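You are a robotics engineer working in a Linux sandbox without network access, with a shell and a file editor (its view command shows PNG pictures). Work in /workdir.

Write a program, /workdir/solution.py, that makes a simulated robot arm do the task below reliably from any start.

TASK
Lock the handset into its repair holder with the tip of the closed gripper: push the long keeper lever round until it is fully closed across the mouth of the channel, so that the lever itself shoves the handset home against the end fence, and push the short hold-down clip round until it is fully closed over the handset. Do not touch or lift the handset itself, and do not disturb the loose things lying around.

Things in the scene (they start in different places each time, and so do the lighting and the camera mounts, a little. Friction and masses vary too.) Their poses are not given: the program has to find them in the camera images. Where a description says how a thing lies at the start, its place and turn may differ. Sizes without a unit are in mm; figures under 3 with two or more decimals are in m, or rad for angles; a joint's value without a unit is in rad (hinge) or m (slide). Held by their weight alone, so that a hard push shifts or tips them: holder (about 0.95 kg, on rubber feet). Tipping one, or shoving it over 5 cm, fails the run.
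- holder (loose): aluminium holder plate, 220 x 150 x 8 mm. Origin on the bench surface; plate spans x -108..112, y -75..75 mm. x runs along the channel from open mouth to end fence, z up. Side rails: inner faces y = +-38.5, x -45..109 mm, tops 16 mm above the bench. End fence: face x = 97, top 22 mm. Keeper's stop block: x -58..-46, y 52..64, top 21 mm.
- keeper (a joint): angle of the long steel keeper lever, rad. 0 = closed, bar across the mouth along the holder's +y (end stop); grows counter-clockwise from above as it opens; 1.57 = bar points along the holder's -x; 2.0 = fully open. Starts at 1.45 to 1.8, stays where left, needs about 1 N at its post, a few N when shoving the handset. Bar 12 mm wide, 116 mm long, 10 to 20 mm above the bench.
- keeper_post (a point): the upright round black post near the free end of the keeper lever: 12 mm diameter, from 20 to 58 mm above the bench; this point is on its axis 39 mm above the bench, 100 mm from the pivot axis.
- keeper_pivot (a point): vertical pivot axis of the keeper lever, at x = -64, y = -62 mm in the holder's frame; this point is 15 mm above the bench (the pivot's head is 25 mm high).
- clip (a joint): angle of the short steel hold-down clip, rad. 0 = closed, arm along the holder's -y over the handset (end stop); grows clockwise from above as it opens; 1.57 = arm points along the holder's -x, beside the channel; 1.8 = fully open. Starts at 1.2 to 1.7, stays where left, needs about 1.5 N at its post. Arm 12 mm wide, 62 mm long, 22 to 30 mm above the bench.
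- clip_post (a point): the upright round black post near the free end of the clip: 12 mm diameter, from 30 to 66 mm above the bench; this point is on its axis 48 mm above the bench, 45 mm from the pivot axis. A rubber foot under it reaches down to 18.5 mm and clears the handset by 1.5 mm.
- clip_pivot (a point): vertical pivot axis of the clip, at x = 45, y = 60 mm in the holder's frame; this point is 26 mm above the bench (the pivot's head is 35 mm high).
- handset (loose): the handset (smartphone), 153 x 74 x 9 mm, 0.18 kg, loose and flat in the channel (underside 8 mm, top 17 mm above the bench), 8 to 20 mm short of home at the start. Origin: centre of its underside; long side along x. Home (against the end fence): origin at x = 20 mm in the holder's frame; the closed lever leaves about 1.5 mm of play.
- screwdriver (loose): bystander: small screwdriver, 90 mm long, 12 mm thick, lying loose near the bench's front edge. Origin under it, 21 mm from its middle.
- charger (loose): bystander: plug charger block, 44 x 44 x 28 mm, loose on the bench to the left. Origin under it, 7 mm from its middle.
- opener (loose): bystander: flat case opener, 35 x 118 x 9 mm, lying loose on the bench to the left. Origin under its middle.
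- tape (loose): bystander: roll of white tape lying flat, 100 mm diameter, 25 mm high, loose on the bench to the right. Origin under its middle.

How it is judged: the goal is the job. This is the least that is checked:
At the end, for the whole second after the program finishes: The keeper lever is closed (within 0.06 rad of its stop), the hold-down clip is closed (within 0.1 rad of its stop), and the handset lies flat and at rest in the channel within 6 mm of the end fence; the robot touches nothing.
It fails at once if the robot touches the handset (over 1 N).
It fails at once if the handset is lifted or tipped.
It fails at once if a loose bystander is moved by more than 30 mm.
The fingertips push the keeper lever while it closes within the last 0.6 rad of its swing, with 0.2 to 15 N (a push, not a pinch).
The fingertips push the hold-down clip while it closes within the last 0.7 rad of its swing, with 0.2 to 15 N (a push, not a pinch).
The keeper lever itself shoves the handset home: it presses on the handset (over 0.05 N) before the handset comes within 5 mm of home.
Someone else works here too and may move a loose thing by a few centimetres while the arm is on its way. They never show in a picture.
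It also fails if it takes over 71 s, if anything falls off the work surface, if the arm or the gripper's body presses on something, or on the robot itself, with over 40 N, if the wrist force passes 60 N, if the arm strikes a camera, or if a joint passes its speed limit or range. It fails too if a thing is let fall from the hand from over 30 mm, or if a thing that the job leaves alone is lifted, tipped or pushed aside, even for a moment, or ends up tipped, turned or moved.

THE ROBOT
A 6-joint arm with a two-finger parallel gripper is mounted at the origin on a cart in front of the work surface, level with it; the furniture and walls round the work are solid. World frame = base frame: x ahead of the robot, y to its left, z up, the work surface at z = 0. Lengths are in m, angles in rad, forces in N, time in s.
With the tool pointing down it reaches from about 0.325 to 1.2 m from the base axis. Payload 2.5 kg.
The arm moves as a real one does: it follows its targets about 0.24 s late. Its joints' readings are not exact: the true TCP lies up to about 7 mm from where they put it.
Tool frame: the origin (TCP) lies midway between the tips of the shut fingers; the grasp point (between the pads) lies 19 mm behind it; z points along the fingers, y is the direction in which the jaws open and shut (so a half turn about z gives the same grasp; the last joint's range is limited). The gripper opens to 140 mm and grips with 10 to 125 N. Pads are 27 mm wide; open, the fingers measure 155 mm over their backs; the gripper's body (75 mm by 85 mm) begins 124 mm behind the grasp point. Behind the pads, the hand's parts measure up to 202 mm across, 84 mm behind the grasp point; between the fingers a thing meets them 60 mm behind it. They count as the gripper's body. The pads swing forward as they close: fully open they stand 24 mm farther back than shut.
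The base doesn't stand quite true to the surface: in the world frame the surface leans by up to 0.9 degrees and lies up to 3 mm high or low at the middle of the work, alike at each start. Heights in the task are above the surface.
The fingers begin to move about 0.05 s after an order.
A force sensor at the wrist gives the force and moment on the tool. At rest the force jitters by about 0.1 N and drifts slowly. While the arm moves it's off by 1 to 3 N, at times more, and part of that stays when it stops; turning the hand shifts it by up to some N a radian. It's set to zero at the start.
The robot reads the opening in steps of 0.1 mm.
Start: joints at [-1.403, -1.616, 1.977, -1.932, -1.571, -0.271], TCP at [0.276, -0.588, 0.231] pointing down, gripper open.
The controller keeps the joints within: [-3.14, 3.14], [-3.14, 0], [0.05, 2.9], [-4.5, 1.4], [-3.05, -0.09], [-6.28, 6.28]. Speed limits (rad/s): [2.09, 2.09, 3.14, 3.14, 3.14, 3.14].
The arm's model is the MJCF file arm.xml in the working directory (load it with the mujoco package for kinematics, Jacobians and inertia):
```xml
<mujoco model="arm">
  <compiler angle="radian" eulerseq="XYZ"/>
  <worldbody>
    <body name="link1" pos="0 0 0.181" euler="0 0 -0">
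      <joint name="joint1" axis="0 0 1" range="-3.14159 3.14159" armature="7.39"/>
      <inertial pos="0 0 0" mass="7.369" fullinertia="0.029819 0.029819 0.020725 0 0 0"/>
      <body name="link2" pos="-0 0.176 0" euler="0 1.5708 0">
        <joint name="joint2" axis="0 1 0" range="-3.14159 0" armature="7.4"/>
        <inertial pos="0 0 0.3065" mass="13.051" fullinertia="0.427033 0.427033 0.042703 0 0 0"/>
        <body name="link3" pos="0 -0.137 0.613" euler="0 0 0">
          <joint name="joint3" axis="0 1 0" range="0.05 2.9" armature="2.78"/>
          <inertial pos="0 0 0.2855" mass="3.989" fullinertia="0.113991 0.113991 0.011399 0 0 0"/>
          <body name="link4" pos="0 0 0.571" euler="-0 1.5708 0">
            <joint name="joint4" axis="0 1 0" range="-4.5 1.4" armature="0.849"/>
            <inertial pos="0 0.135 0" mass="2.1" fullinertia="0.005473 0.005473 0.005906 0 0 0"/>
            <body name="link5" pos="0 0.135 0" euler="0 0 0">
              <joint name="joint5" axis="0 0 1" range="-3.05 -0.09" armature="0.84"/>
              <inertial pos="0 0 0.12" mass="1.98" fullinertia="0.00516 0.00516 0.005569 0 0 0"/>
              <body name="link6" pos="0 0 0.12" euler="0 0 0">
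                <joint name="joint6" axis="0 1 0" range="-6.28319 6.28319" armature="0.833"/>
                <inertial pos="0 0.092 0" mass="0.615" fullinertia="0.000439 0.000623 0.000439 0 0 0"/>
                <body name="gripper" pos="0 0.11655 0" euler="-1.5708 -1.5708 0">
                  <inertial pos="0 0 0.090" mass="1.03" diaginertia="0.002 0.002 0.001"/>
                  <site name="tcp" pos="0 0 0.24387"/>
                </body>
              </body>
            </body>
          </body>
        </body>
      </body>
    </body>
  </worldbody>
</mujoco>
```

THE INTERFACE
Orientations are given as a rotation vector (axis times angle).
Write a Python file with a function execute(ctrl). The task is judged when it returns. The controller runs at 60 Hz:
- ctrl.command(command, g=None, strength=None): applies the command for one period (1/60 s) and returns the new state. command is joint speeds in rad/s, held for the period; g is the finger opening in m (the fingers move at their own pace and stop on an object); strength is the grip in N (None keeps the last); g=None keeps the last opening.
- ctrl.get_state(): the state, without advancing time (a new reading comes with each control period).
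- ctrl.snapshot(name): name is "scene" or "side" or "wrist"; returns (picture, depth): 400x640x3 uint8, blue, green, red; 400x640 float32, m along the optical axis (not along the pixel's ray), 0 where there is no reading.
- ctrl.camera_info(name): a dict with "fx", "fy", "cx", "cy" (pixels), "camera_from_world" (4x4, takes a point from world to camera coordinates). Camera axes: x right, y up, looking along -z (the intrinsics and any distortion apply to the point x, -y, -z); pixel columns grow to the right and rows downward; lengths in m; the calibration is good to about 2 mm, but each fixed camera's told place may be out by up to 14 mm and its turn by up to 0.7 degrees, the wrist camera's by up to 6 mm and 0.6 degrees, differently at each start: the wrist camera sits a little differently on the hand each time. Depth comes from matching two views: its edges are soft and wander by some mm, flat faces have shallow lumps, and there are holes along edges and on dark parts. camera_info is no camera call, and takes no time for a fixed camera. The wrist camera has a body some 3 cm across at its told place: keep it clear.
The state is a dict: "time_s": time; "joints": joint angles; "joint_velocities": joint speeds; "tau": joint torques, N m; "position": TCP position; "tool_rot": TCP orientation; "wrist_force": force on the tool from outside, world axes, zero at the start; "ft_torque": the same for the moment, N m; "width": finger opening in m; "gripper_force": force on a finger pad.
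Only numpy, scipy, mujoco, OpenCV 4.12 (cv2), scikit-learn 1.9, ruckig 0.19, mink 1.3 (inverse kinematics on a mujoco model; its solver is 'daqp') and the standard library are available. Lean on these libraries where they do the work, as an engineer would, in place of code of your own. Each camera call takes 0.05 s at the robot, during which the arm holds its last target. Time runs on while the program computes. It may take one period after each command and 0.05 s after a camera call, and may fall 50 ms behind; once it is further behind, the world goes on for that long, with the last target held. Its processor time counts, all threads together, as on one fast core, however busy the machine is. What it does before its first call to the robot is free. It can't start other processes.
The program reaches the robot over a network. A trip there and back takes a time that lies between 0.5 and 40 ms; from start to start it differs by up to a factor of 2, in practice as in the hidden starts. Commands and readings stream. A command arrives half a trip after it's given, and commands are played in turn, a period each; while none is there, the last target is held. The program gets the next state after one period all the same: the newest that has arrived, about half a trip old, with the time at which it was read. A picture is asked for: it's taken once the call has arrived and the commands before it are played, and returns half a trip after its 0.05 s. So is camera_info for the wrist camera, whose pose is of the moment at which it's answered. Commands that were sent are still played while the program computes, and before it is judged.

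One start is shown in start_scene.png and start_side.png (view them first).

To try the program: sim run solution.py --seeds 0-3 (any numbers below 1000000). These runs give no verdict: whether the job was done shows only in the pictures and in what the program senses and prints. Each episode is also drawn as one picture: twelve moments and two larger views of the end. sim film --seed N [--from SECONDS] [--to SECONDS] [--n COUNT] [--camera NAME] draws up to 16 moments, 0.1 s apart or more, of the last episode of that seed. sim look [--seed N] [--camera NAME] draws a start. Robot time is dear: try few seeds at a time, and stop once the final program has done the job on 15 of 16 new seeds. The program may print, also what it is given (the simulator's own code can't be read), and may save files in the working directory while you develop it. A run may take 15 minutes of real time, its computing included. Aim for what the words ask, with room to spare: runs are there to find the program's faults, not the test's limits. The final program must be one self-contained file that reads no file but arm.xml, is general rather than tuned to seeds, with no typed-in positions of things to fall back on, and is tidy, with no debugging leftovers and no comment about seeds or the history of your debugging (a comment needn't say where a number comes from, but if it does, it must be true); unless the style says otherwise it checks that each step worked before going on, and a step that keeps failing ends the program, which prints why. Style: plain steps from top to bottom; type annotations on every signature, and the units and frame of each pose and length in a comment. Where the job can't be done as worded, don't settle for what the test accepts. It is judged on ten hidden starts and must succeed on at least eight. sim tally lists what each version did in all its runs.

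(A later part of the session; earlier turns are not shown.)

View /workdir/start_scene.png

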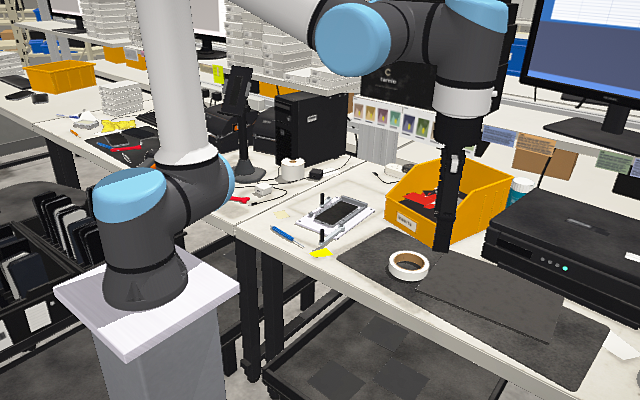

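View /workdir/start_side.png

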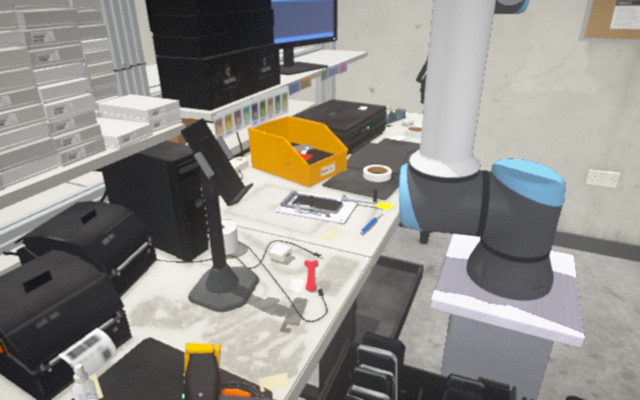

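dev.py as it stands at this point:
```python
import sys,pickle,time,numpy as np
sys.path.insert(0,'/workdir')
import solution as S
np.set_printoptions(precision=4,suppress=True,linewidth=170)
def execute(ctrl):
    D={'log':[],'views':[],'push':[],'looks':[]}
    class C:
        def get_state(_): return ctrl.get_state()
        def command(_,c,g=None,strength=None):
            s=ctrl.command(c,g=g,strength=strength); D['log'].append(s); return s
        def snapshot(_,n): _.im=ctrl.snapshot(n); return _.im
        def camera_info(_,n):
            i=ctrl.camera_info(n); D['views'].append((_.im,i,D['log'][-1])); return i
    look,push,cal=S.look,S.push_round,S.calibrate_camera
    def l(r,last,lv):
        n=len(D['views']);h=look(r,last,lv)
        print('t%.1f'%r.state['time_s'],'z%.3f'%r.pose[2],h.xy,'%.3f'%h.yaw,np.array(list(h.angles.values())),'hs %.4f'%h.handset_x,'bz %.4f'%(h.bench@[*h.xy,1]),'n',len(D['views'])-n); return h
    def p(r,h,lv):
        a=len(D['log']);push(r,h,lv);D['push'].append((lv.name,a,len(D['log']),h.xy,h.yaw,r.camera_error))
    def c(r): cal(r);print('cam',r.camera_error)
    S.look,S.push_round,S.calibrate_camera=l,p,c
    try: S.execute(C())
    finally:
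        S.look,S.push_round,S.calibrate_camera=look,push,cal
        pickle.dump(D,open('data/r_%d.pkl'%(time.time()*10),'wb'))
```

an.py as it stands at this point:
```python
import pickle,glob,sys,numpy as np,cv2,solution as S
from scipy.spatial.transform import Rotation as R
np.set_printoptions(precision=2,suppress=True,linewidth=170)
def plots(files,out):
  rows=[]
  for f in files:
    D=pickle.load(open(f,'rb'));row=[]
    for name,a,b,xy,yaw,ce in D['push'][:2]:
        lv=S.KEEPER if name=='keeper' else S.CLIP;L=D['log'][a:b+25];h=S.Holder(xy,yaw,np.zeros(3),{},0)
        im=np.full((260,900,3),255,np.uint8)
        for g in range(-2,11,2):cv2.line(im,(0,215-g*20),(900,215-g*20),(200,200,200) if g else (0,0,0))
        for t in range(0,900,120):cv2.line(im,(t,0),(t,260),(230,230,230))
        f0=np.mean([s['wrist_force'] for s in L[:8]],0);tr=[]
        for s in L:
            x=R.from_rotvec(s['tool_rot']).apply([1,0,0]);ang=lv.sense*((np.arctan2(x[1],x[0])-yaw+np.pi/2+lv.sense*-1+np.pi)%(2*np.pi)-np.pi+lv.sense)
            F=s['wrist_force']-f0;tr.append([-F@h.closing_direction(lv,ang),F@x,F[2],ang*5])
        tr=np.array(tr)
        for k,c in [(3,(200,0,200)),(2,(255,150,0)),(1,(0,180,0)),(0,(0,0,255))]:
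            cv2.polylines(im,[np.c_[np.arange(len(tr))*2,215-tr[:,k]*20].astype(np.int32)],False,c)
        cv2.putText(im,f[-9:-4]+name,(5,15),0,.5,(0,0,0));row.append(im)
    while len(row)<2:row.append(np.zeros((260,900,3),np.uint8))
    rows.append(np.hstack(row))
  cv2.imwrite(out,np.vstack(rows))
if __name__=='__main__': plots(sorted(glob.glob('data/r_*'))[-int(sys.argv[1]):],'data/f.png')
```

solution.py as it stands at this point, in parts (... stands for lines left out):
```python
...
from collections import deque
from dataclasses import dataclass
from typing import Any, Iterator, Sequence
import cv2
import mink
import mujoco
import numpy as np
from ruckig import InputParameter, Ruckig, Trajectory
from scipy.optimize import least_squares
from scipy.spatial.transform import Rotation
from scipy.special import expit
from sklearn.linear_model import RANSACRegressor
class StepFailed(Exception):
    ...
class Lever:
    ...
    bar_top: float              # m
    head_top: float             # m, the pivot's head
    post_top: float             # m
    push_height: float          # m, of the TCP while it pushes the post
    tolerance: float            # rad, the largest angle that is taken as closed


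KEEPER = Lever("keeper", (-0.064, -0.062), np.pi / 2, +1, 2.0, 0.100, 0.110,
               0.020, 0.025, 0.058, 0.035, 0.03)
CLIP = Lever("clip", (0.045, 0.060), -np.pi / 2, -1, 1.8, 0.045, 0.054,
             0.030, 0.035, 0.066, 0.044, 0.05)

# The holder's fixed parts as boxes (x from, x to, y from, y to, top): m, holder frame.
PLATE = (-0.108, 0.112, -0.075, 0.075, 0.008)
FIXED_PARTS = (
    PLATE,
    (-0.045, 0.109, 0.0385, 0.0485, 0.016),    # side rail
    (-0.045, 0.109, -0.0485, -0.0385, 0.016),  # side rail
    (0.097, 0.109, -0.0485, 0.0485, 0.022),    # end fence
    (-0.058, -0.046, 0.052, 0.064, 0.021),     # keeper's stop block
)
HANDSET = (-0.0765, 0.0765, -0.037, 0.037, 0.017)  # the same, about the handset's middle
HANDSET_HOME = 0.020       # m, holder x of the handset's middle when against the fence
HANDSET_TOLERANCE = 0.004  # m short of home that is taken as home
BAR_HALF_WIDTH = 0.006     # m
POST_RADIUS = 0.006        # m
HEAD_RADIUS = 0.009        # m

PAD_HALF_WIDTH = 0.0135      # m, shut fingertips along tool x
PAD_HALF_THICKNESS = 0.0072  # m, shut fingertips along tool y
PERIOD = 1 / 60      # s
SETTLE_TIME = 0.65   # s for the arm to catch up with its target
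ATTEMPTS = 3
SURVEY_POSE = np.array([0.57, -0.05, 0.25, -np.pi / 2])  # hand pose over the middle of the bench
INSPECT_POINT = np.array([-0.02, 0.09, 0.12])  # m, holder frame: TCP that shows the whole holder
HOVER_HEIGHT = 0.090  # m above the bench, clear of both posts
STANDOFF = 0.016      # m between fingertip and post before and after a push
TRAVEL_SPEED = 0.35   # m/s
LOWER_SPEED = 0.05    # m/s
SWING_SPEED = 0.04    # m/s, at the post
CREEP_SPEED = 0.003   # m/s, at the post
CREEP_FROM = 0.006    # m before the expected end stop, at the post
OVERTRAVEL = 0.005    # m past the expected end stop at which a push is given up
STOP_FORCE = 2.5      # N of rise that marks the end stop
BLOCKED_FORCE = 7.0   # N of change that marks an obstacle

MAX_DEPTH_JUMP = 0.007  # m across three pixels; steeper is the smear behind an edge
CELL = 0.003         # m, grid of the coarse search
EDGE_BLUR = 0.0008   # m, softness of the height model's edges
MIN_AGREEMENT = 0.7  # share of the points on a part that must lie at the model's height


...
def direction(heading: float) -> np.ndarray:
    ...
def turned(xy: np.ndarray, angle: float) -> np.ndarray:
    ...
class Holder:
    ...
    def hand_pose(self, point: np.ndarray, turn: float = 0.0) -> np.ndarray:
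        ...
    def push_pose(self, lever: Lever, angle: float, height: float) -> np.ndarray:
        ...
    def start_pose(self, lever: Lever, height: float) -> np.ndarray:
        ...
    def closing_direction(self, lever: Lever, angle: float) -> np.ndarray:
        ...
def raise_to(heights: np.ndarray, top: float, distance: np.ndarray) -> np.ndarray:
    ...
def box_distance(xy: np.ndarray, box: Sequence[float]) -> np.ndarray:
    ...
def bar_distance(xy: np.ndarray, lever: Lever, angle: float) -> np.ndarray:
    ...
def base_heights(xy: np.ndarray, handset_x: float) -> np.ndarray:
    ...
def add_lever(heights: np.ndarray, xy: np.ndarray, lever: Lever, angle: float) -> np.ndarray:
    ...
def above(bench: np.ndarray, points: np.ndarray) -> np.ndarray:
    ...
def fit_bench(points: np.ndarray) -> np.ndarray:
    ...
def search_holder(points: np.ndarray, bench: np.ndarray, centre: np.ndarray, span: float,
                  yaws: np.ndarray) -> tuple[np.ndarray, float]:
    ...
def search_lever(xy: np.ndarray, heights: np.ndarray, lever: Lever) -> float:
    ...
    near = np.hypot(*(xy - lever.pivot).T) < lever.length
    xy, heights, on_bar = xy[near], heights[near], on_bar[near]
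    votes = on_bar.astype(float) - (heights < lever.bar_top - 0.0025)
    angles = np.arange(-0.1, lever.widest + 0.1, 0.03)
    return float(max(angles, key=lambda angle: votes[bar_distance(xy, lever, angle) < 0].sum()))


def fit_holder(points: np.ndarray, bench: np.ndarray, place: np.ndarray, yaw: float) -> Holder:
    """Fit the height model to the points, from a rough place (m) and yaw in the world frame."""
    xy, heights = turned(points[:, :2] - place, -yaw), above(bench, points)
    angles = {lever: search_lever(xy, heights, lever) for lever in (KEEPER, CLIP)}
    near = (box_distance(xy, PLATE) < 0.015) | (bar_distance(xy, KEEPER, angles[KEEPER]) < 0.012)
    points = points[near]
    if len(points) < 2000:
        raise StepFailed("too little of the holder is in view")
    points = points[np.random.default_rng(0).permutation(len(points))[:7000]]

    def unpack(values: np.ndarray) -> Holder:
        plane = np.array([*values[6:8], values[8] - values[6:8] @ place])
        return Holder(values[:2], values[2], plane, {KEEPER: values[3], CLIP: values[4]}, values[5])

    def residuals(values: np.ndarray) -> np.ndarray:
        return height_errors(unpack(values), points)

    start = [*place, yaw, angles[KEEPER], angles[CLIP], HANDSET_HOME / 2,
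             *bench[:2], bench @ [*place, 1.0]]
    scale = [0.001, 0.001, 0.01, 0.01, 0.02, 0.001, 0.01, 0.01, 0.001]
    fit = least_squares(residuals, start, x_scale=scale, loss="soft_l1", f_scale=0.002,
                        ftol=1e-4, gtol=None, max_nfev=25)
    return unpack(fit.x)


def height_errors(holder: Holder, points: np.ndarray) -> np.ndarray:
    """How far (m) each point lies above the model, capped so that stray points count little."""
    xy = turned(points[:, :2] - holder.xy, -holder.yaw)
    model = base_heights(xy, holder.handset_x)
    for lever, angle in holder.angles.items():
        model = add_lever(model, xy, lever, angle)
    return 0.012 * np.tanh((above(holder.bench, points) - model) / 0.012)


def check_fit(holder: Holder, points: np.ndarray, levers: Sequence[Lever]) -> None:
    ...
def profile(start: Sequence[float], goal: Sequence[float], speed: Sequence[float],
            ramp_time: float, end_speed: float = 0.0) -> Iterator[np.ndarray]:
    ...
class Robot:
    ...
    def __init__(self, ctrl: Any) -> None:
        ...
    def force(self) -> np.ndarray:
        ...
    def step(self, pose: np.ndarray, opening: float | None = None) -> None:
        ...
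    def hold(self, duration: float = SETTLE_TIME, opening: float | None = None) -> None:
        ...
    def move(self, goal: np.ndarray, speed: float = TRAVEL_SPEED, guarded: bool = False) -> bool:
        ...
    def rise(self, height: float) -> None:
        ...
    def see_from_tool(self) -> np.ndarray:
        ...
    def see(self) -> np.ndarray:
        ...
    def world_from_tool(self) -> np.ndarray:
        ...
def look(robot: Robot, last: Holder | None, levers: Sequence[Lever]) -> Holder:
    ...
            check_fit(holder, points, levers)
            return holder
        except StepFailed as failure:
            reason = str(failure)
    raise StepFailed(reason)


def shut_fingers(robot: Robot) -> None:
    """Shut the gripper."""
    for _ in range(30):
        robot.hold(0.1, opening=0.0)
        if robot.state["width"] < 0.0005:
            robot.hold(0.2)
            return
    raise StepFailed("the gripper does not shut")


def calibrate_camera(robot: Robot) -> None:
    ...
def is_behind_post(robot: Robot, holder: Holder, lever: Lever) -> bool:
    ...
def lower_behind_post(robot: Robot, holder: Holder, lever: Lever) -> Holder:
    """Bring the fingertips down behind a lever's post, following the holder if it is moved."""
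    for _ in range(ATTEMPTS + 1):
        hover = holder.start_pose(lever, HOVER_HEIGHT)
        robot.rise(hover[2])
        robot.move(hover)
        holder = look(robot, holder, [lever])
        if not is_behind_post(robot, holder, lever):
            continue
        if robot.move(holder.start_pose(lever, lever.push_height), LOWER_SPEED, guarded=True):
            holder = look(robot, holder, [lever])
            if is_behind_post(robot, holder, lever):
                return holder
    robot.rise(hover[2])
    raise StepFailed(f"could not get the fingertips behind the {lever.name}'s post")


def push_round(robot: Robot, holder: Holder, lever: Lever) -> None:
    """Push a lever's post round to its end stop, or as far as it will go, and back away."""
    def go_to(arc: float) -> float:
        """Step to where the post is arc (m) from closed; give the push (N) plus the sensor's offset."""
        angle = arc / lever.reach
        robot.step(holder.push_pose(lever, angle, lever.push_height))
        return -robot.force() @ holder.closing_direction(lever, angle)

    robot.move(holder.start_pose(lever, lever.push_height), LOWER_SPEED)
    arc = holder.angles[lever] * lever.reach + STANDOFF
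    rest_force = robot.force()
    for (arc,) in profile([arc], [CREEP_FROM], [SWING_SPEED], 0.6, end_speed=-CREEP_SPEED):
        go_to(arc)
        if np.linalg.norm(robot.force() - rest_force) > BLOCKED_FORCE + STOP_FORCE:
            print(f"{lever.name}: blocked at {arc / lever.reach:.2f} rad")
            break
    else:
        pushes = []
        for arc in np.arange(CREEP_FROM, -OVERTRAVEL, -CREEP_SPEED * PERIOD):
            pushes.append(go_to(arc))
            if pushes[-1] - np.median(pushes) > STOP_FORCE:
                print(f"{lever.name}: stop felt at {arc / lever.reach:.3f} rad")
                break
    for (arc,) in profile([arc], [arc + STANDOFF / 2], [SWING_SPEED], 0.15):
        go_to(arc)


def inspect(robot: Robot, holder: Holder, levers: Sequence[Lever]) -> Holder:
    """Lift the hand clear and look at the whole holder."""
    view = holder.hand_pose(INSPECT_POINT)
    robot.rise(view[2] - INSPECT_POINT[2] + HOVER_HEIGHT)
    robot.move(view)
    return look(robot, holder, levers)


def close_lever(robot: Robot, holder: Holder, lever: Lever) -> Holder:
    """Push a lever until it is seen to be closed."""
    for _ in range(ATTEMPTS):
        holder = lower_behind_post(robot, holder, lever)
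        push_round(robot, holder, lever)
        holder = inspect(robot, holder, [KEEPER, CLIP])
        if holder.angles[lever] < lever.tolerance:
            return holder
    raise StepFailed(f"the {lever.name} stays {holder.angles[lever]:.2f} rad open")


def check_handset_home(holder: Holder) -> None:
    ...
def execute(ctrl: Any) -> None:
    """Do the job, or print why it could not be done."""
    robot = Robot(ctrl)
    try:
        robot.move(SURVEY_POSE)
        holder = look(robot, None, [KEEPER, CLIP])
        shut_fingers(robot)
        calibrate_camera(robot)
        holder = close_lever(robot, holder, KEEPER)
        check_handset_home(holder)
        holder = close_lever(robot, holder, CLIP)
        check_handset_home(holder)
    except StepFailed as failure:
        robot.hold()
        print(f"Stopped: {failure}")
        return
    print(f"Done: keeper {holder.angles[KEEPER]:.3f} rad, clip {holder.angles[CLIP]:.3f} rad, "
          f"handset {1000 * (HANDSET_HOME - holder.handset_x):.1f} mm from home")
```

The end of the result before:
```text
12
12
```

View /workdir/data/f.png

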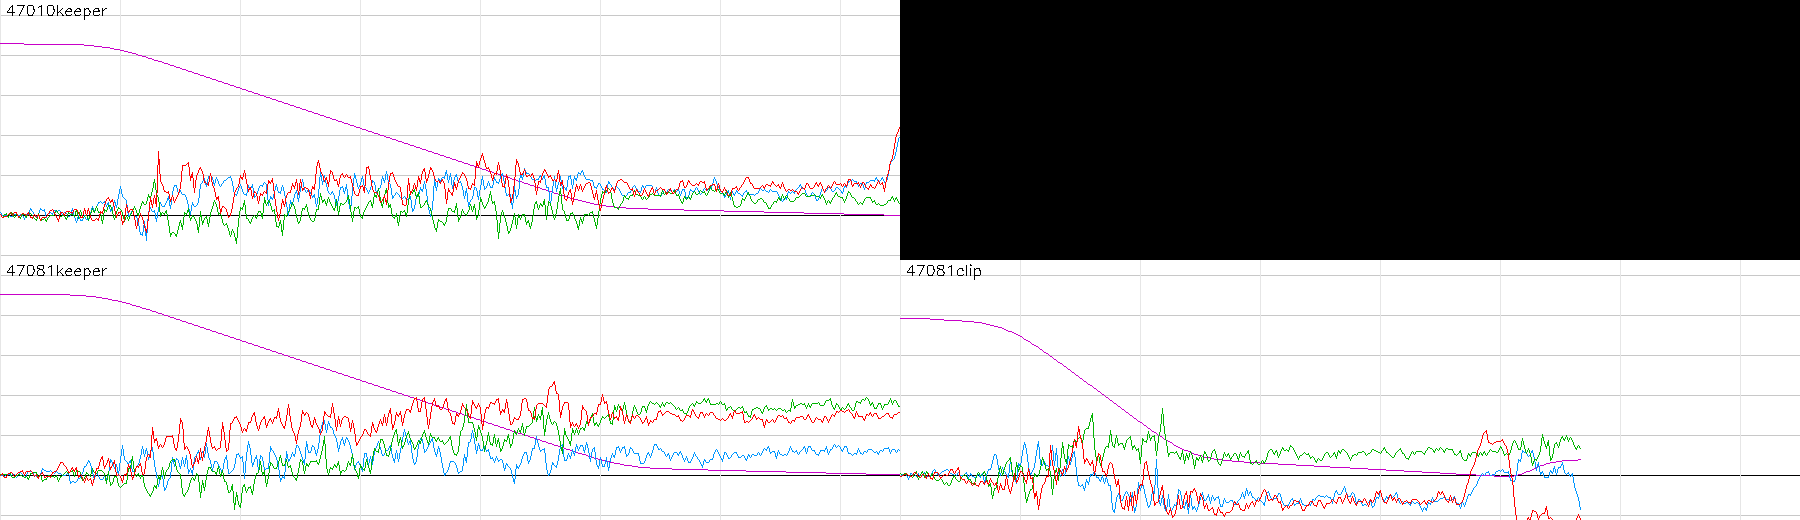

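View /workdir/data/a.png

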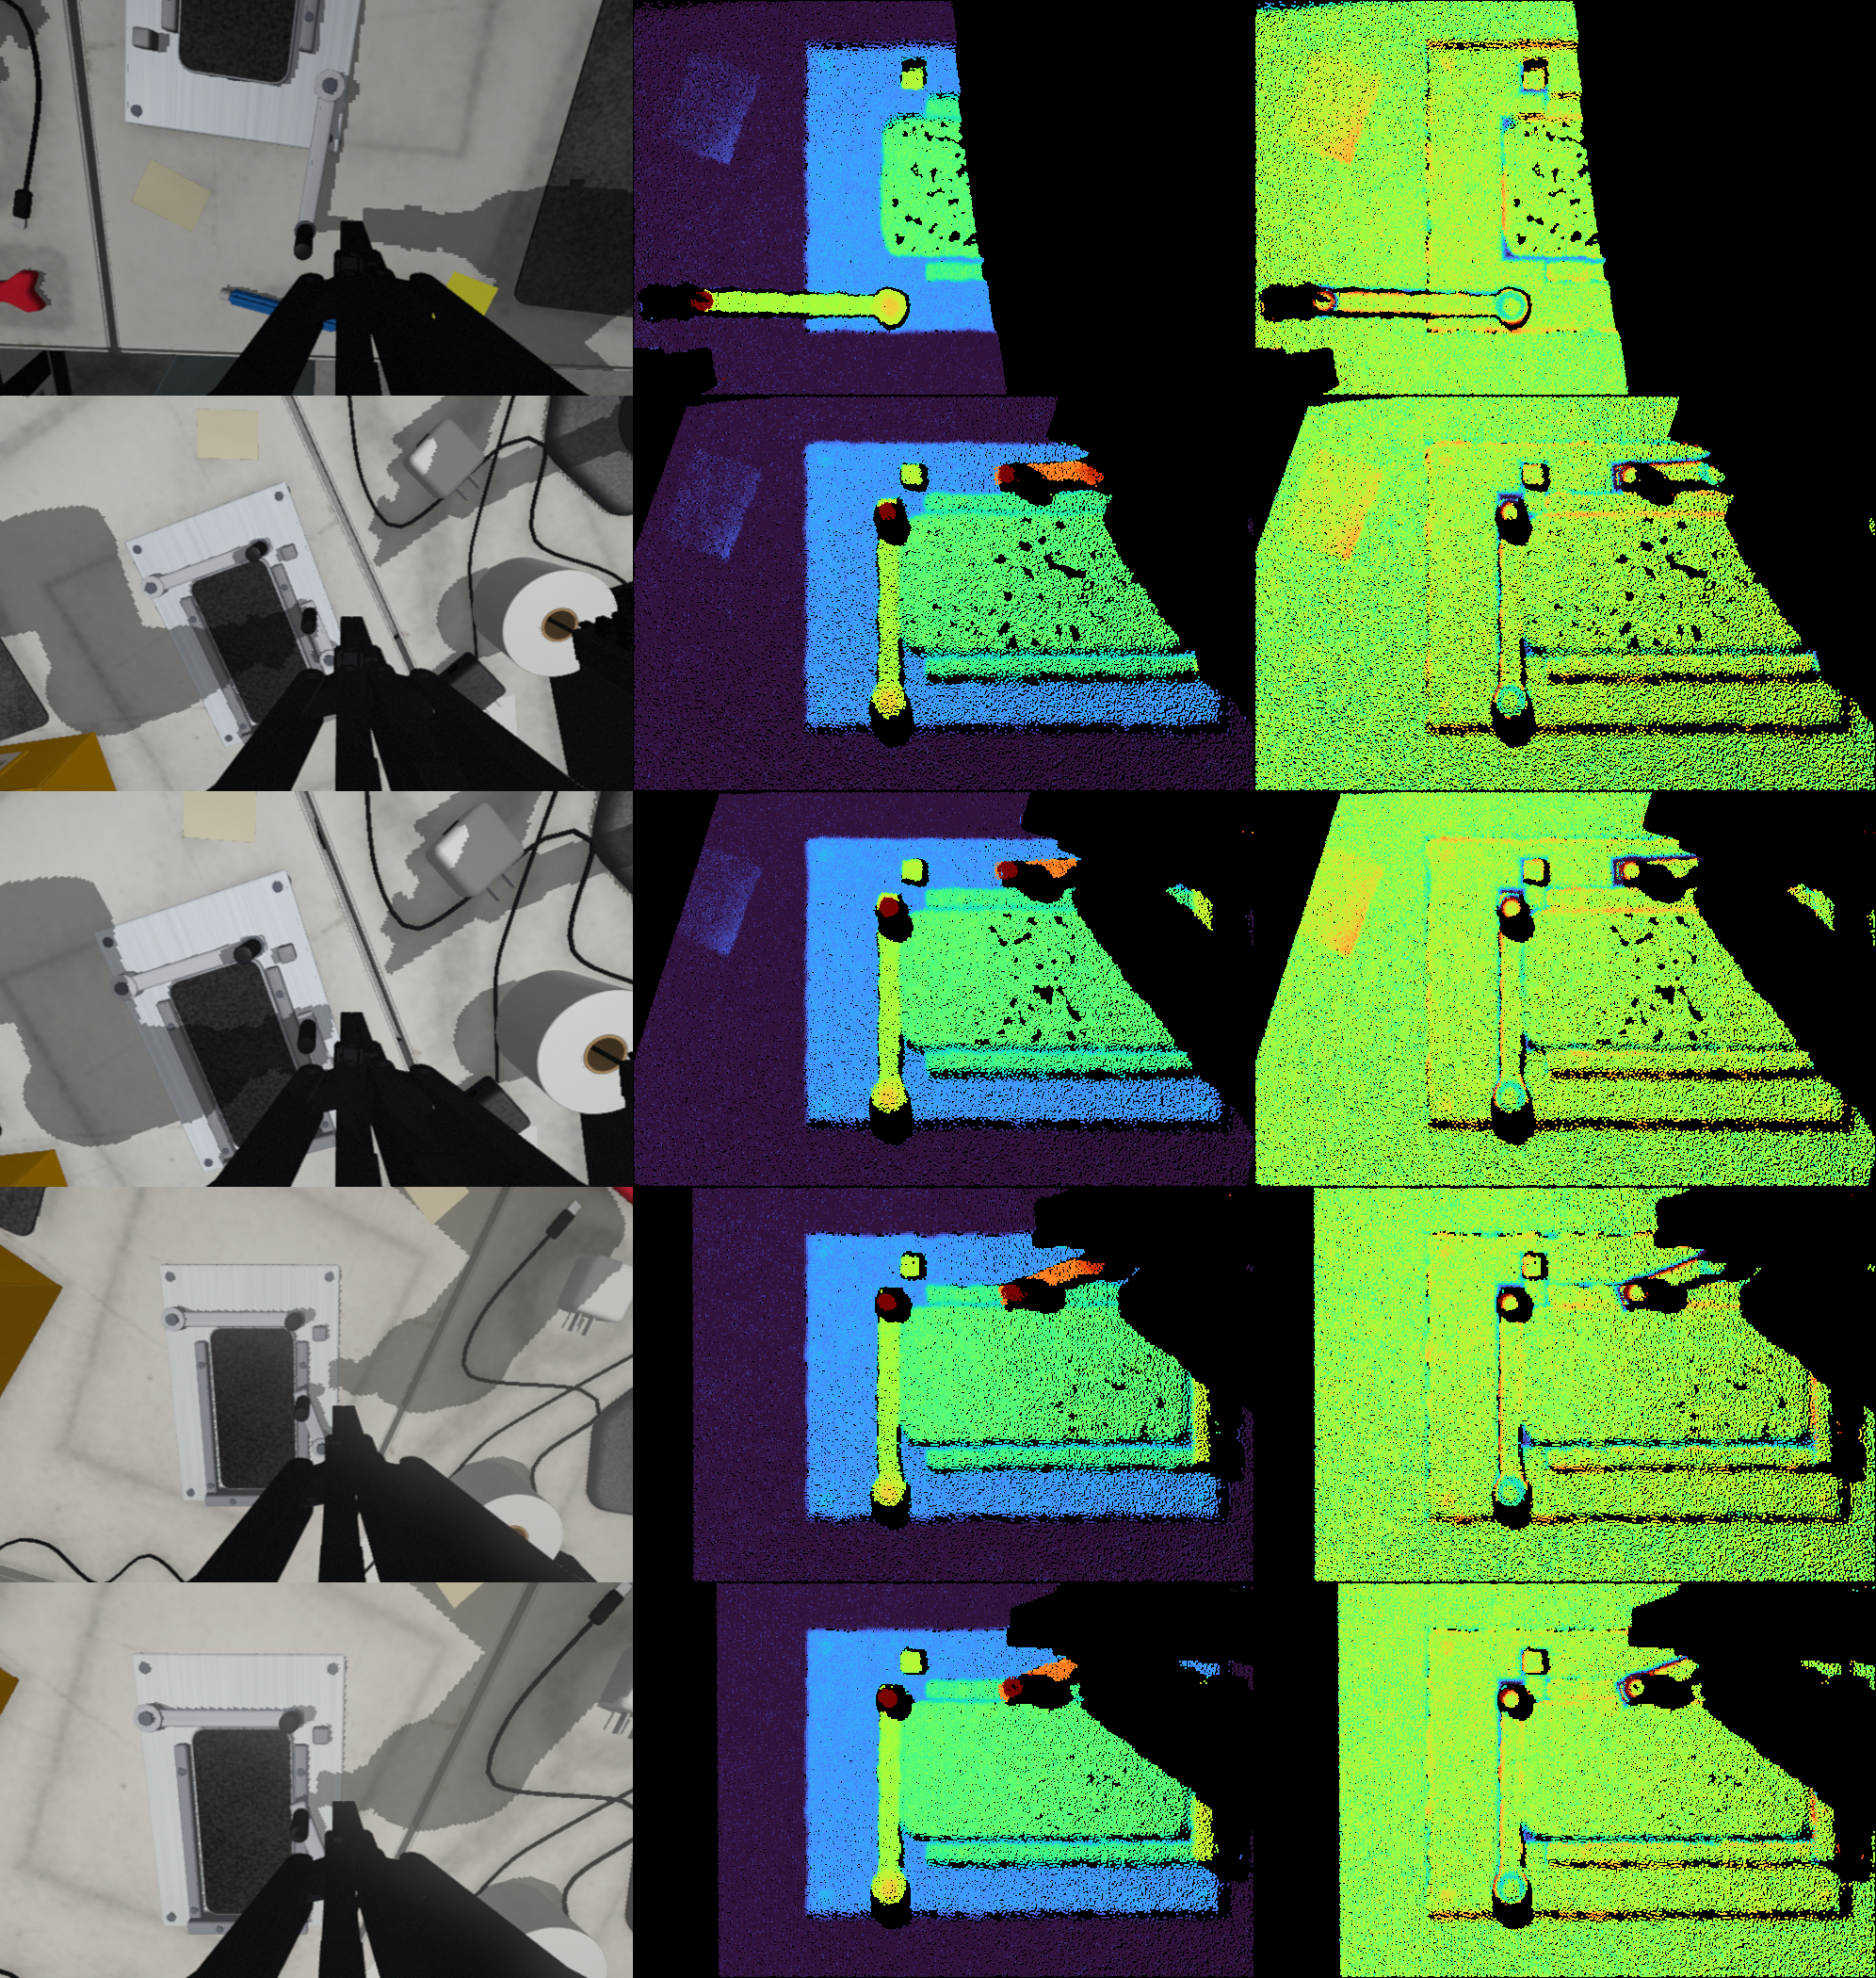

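```bash
cd /workdir; python3 - <<'E'
s=open('solution.py').read()
def rep(a,b):
    global s
    assert a in s,a
    s=s.replace(a,b)
rep("0.100, 0.110,","0.100, 0.107,");rep("0.045, 0.054,","0.045, 0.052,")
rep("HANDSET_TOLERANCE = 0.004","HANDSET_TOLERANCE = 0.005")
rep('''CREEP_SPEED = 0.003   # m/s, at the post
CREEP_FROM = 0.006    # m before the expected end stop, at the post
OVERTRAVEL = 0.005    # m past the expected end stop at which a push is given up
STOP_FORCE = 2.5      # N of rise that marks the end stop
BLOCKED_FORCE = 7.0   # N of change that marks an obstacle
''','''CREEP_SPEED = 0.002   # m/s, at the post
CREEP_FROM = 0.005    # m before the expected end stop, at the post
STOP_ZONE = 0.004     # m on either side of the expected end stop in which it is felt for
STOP_FORCE = 2.0      # N of rise that marks the end stop
BLOCKED_FORCE = 5.0   # N of rise that marks an obstacle
''')
a=s.index("def fit_holder");b=s.index("def height_errors")
s=s[:a]+'''def fit_holder(points: np.ndarray, bench: np.ndarray, place: np.ndarray, yaw: float,
               known_angles: dict[Lever, float]) -> Holder:
    """Fit the height model to the points, from a rough place (m) and yaw in the world frame.

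    The levers in known_angles (rad) keep those angles; the others are measured.
    """
    xy, heights = turned(points[:, :2] - place, -yaw), above(bench, points)
    rough = {lever: search_lever(xy, heights, lever) for lever in LEVERS if lever not in known_angles}
    keeper_angle = {**rough, **known_angles}[KEEPER]
    near = (box_distance(xy, PLATE) < 0.015) | (bar_distance(xy, KEEPER, keeper_angle) < 0.012)
    points = np.random.default_rng(0).permutation(points[near])[:9000]
    if len(points) < 2000:
        raise StepFailed("too little of the holder is in view")

    def unpack(values: np.ndarray) -> Holder:
        """Values: x, y, yaw, handset x, the bench's two slopes and its z at place, lever angles."""
        plane = np.array([*values[4:6], values[6] - values[4:6] @ place])
        angles = {**known_angles, **dict(zip(rough, values[7:]))}
        return Holder(values[:2], values[2], plane, angles, values[3])

    start = [*place, yaw, HANDSET_HOME / 2, *bench[:2], bench @ [*place, 1.0], *rough.values()]
    scale = [0.001, 0.001, 0.01, 0.001, 0.01, 0.01, 0.001] + [0.02] * len(rough)
    fit = least_squares(lambda values: height_errors(unpack(values), points), start, x_scale=scale,
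                        loss="soft_l1", f_scale=0.002, ftol=1e-4, gtol=None, max_nfev=25)
    return unpack(fit.x)


'''+s[b:]
rep('''0.044, 0.05)
''','''0.044, 0.05)
LEVERS = (KEEPER, CLIP)
''')
a=s.index("def look(");b=s.index("def shut_fingers")
s=s[:a]+'''def look(robot: Robot, last: Holder | None, levers: Sequence[Lever] = ()) -> Holder:
    """Find the holder near where it was last seen, or else anywhere below the hand.

    The given levers are measured too; the others are taken to stand as they were last seen.
    """
    if last is None:
        centre, span, yaws = robot.pose[:2], 0.24, np.arange(-np.pi, np.pi, 0.1)
    else:
        centre, span, yaws = last.xy, 0.075, last.yaw + np.arange(-0.48, 0.49, 0.06)
    known_angles = {lever: last.angles[lever] for lever in LEVERS if lever not in levers}
    robot.hold()
    for _ in range(ATTEMPTS):
        try:
            points = robot.see()
            bench = fit_bench(points)
            place, yaw = search_holder(points, bench, centre, span, yaws)
            holder = fit_holder(points, bench, place, yaw, known_angles)
            check_fit(holder, points, levers)
            return holder
        except StepFailed as failure:
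            reason = str(failure)
    raise StepFailed(reason)


'''+s[b:]
s=s.replace("look(robot, holder, [lever])","look(robot, holder)")
a=s.index("    robot.move(holder.start_pose(lever, lever.push_height), LOWER_SPEED)\n");b=s.index("def close_lever")
s=s[:a]+'''    robot.move(holder.start_pose(lever, lever.push_height), LOWER_SPEED)
    start = holder.angles[lever] * lever.reach + STANDOFF
    swing = [arc for (arc,) in profile([start], [CREEP_FROM], [SWING_SPEED], 0.6, -CREEP_SPEED)]
    creep = np.arange(CREEP_FROM, -STOP_ZONE, -CREEP_SPEED * PERIOD)
    pushes = deque(maxlen=round(1.0 / PERIOD))  # the last second's, whose median follows the offset
    for arc in [*swing, *creep]:
        pushes.append(go_to(arc))
        if pushes[-1] - np.median(pushes) > (STOP_FORCE if arc < STOP_ZONE else BLOCKED_FORCE):
            print(f"The {lever.name} resists at {arc / lever.reach:.3f} rad")
            break
    for (arc,) in profile([arc], [arc + STANDOFF / 2], [SWING_SPEED], 0.15):
        go_to(arc)


def inspect(robot: Robot, holder: Holder) -> Holder:
    """Lift the hand clear and look at the whole holder and both its levers."""
    view = holder.hand_pose(INSPECT_POINT)
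    robot.rise(view[2] - INSPECT_POINT[2] + HOVER_HEIGHT)
    robot.move(view)
    return look(robot, holder, LEVERS)


'''+s[b:]
rep("inspect(robot, holder, [KEEPER, CLIP])","inspect(robot, holder)")
rep("look(robot, None, [KEEPER, CLIP])","look(robot, None, LEVERS)")
open('solution.py','w').write(s)
E
sed -i 's/def l(r,last,lv)/def l(r,last,lv=())/; s/np.array(list(h.angles.values()))/np.array([h.angles[k] for k in S.LEVERS])/' dev.py
sed -i 's/np.arange(len(tr))\*2/np.arange(len(tr))*1.4/' an.py
rm data/r_*; sim run dev.py --seeds 2-5; python3 an.py 4
```

View /workdir/data/f.png

```text
seed 2: ran (36.88 s, 2.39 s of it while the program computed)
  peaks (forces smoothed over 0.04 s; joint_speed as a share of its limit): {'wrist_N': 7.72, 'joint_speed': 0.54}
  printed:
    t2.7 z0.250 [ 0.6104 -0.0633] -0.106 [1.5429 1.5582] hs 0.0072 bz 0.0024 n 1
    cam [-0.0044  0.0014  0.    ]
    t6.8 z0.092 [ 0.6129 -0.0677] -0.105 [1.5429 1.5582] hs 0.0082 bz 0.0019 n 1
    t8.0 z0.091 [ 0.6131 -0.0676] -0.103 [1.5429 1.5582] hs 0.0085 bz 0.0018 n 1
    t10.5 z0.036 [ 0.6132 -0.0666] -0.102 [1.5429 1.5582] hs 0.0081 bz 0.0020 n 1
    The keeper resists at -0.009 rad
    t21.4 z0.122 [ 0.6126 -0.066 ] -0.108 [0.009  1.5615] hs 0.0178 bz 0.0037 n 1
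    t24.2 z0.094 [ 0.6147 -0.0648] -0.113 [0.009  1.5615] hs 0.0160 bz 0.0033 n 1
    t26.6 z0.048 [ 0.6143 -0.0646] -0.107 [0.009  1.5615] hs 0.0084 bz 0.0035 n 1
    The clip resists at -0.007 rad
    t35.1 z0.124 [ 0.6127 -0.0661] -0.110 [0.0105 0.0142] hs 0.0177 bz 0.0037 n 1
    Done: keeper 0.010 rad, clip 0.014 rad, handset 2.3 mm from home
seed 3: ran (36.29 s, 2.2 s of it while the program computed)
  peaks (forces smoothed over 0.04 s; joint_speed as a share of its limit): {'wrist_N': 7.39, 'joint_speed': 0.6}
  printed:
    t2.7 z0.250 [ 0.5406 -0.1362] -0.047 [1.785  1.3127] hs 0.0023 bz 0.0065 n 1
    cam [0.0003 0.0001 0.    ]
    t7.0 z0.094 [ 0.5382 -0.1353] -0.049 [1.785  1.3127] hs 0.0028 bz 0.0043 n 1
    t9.6 z0.039 [ 0.5383 -0.135 ] -0.050 [1.785  1.3127] hs 0.0032 bz 0.0043 n 1
    The keeper resists at -0.016 rad
    t21.4 z0.125 [ 0.5396 -0.1348] -0.046 [-0.0008  1.3272] hs 0.0175 bz 0.0069 n 1
    t24.0 z0.097 [ 0.5406 -0.1349] -0.044 [-0.0008  1.3272] hs 0.0183 bz 0.0072 n 1
    t26.4 z0.051 [ 0.5405 -0.1341] -0.046 [-0.0008  1.3272] hs 0.0181 bz 0.0072 n 1
    The clip resists at -0.001 rad
    t34.5 z0.127 [ 0.5397 -0.1349] -0.045 [0.0035 0.0002] hs 0.0176 bz 0.0069 n 1
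    Done: keeper 0.003 rad, clip 0.000 rad, handset 2.4 mm from home
seed 4: ran (36.23 s, 2.18 s of it while the program computed)
  peaks (forces smoothed over 0.04 s; joint_speed as a share of its limit): {'wrist_N': 7.01, 'joint_speed': 0.56}
  printed:
    t2.7 z0.250 [ 0.6143 -0.1232] 0.087 [1.5646 1.6373] hs 0.0063 bz 0.0006 n 1
    cam [0.0015 0.0002 0.    ]
    t6.9 z0.089 [ 0.6117 -0.1212] 0.089 [1.5646 1.6373] hs 0.0070 bz -0.0019 n 1
    t9.5 z0.033 [ 0.6121 -0.1206] 0.090 [1.5646 1.6373] hs 0.0071 bz -0.0020 n 1
    The keeper resists at -0.024 rad
    t21.1 z0.118 [ 0.6138 -0.1209] 0.089 [-0.0123  1.6243] hs 0.0181 bz 0.0006 n 1
    t24.0 z0.091 [ 0.6157 -0.1206] 0.090 [-0.0123  1.6243] hs 0.0072 bz 0.0010 n 1
    t26.4 z0.045 [ 0.6151 -0.1201] 0.090 [-0.0123  1.6243] hs 0.0179 bz 0.0009 n 1
    The clip resists at 0.006 rad
    t34.5 z0.121 [ 0.6139 -0.1208] 0.086 [ 0.0033 -0.0053] hs 0.0174 bz 0.0006 n 1
    Done: keeper 0.003 rad, clip -0.005 rad, handset 2.6 mm from home
seed 5: ran (36.37 s, 2.23 s of it while the program computed)
  peaks (forces smoothed over 0.04 s; joint_speed as a share of its limit): {'wrist_N': 8.04, 'joint_speed': 0.6}
  printed:
    t2.7 z0.250 [ 0.5579 -0.1429] -0.158 [1.7331 1.3697] hs 0.0057 bz 0.0037 n 1
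    cam [0.0044 0.0018 0.    ]
    t7.0 z0.093 [ 0.5592 -0.1386] -0.158 [1.7331 1.3697] hs 0.0068 bz 0.0009 n 1
    t9.6 z0.035 [ 0.5596 -0.1377] -0.155 [1.7331 1.3697] hs 0.0067 bz 0.0008 n 1
    The keeper resists at -0.009 rad
    t21.1 z0.121 [ 0.5592 -0.137 ] -0.157 [0.0003 1.3606] hs 0.0174 bz 0.0033 n 1
    t23.7 z0.093 [ 0.5607 -0.1359] -0.158 [0.0003 1.3606] hs 0.0184 bz 0.0030 n 1
    t26.1 z0.047 [ 0.5605 -0.1355] -0.156 [0.0003 1.3606] hs 0.0176 bz 0.0028 n 1
    The clip resists at -0.019 rad
    t34.7 z0.123 [ 0.5589 -0.1369] -0.156 [-0.0055 -0.0316] hs 0.0176 bz 0.0033 n 1
    Done: keeper -0.006 rad, clip -0.032 rad, handset 2.4 mm from home
seed 2 drawn, picture: /workdir/pics/film_10_2.png
seed 3 drawn, picture: /workdir/pics/film_10_3.png
seed 4 drawn, picture: /workdir/pics/film_10_4.png
seed 5 drawn, picture: /workdir/pics/film_10_5.png
4 run
```

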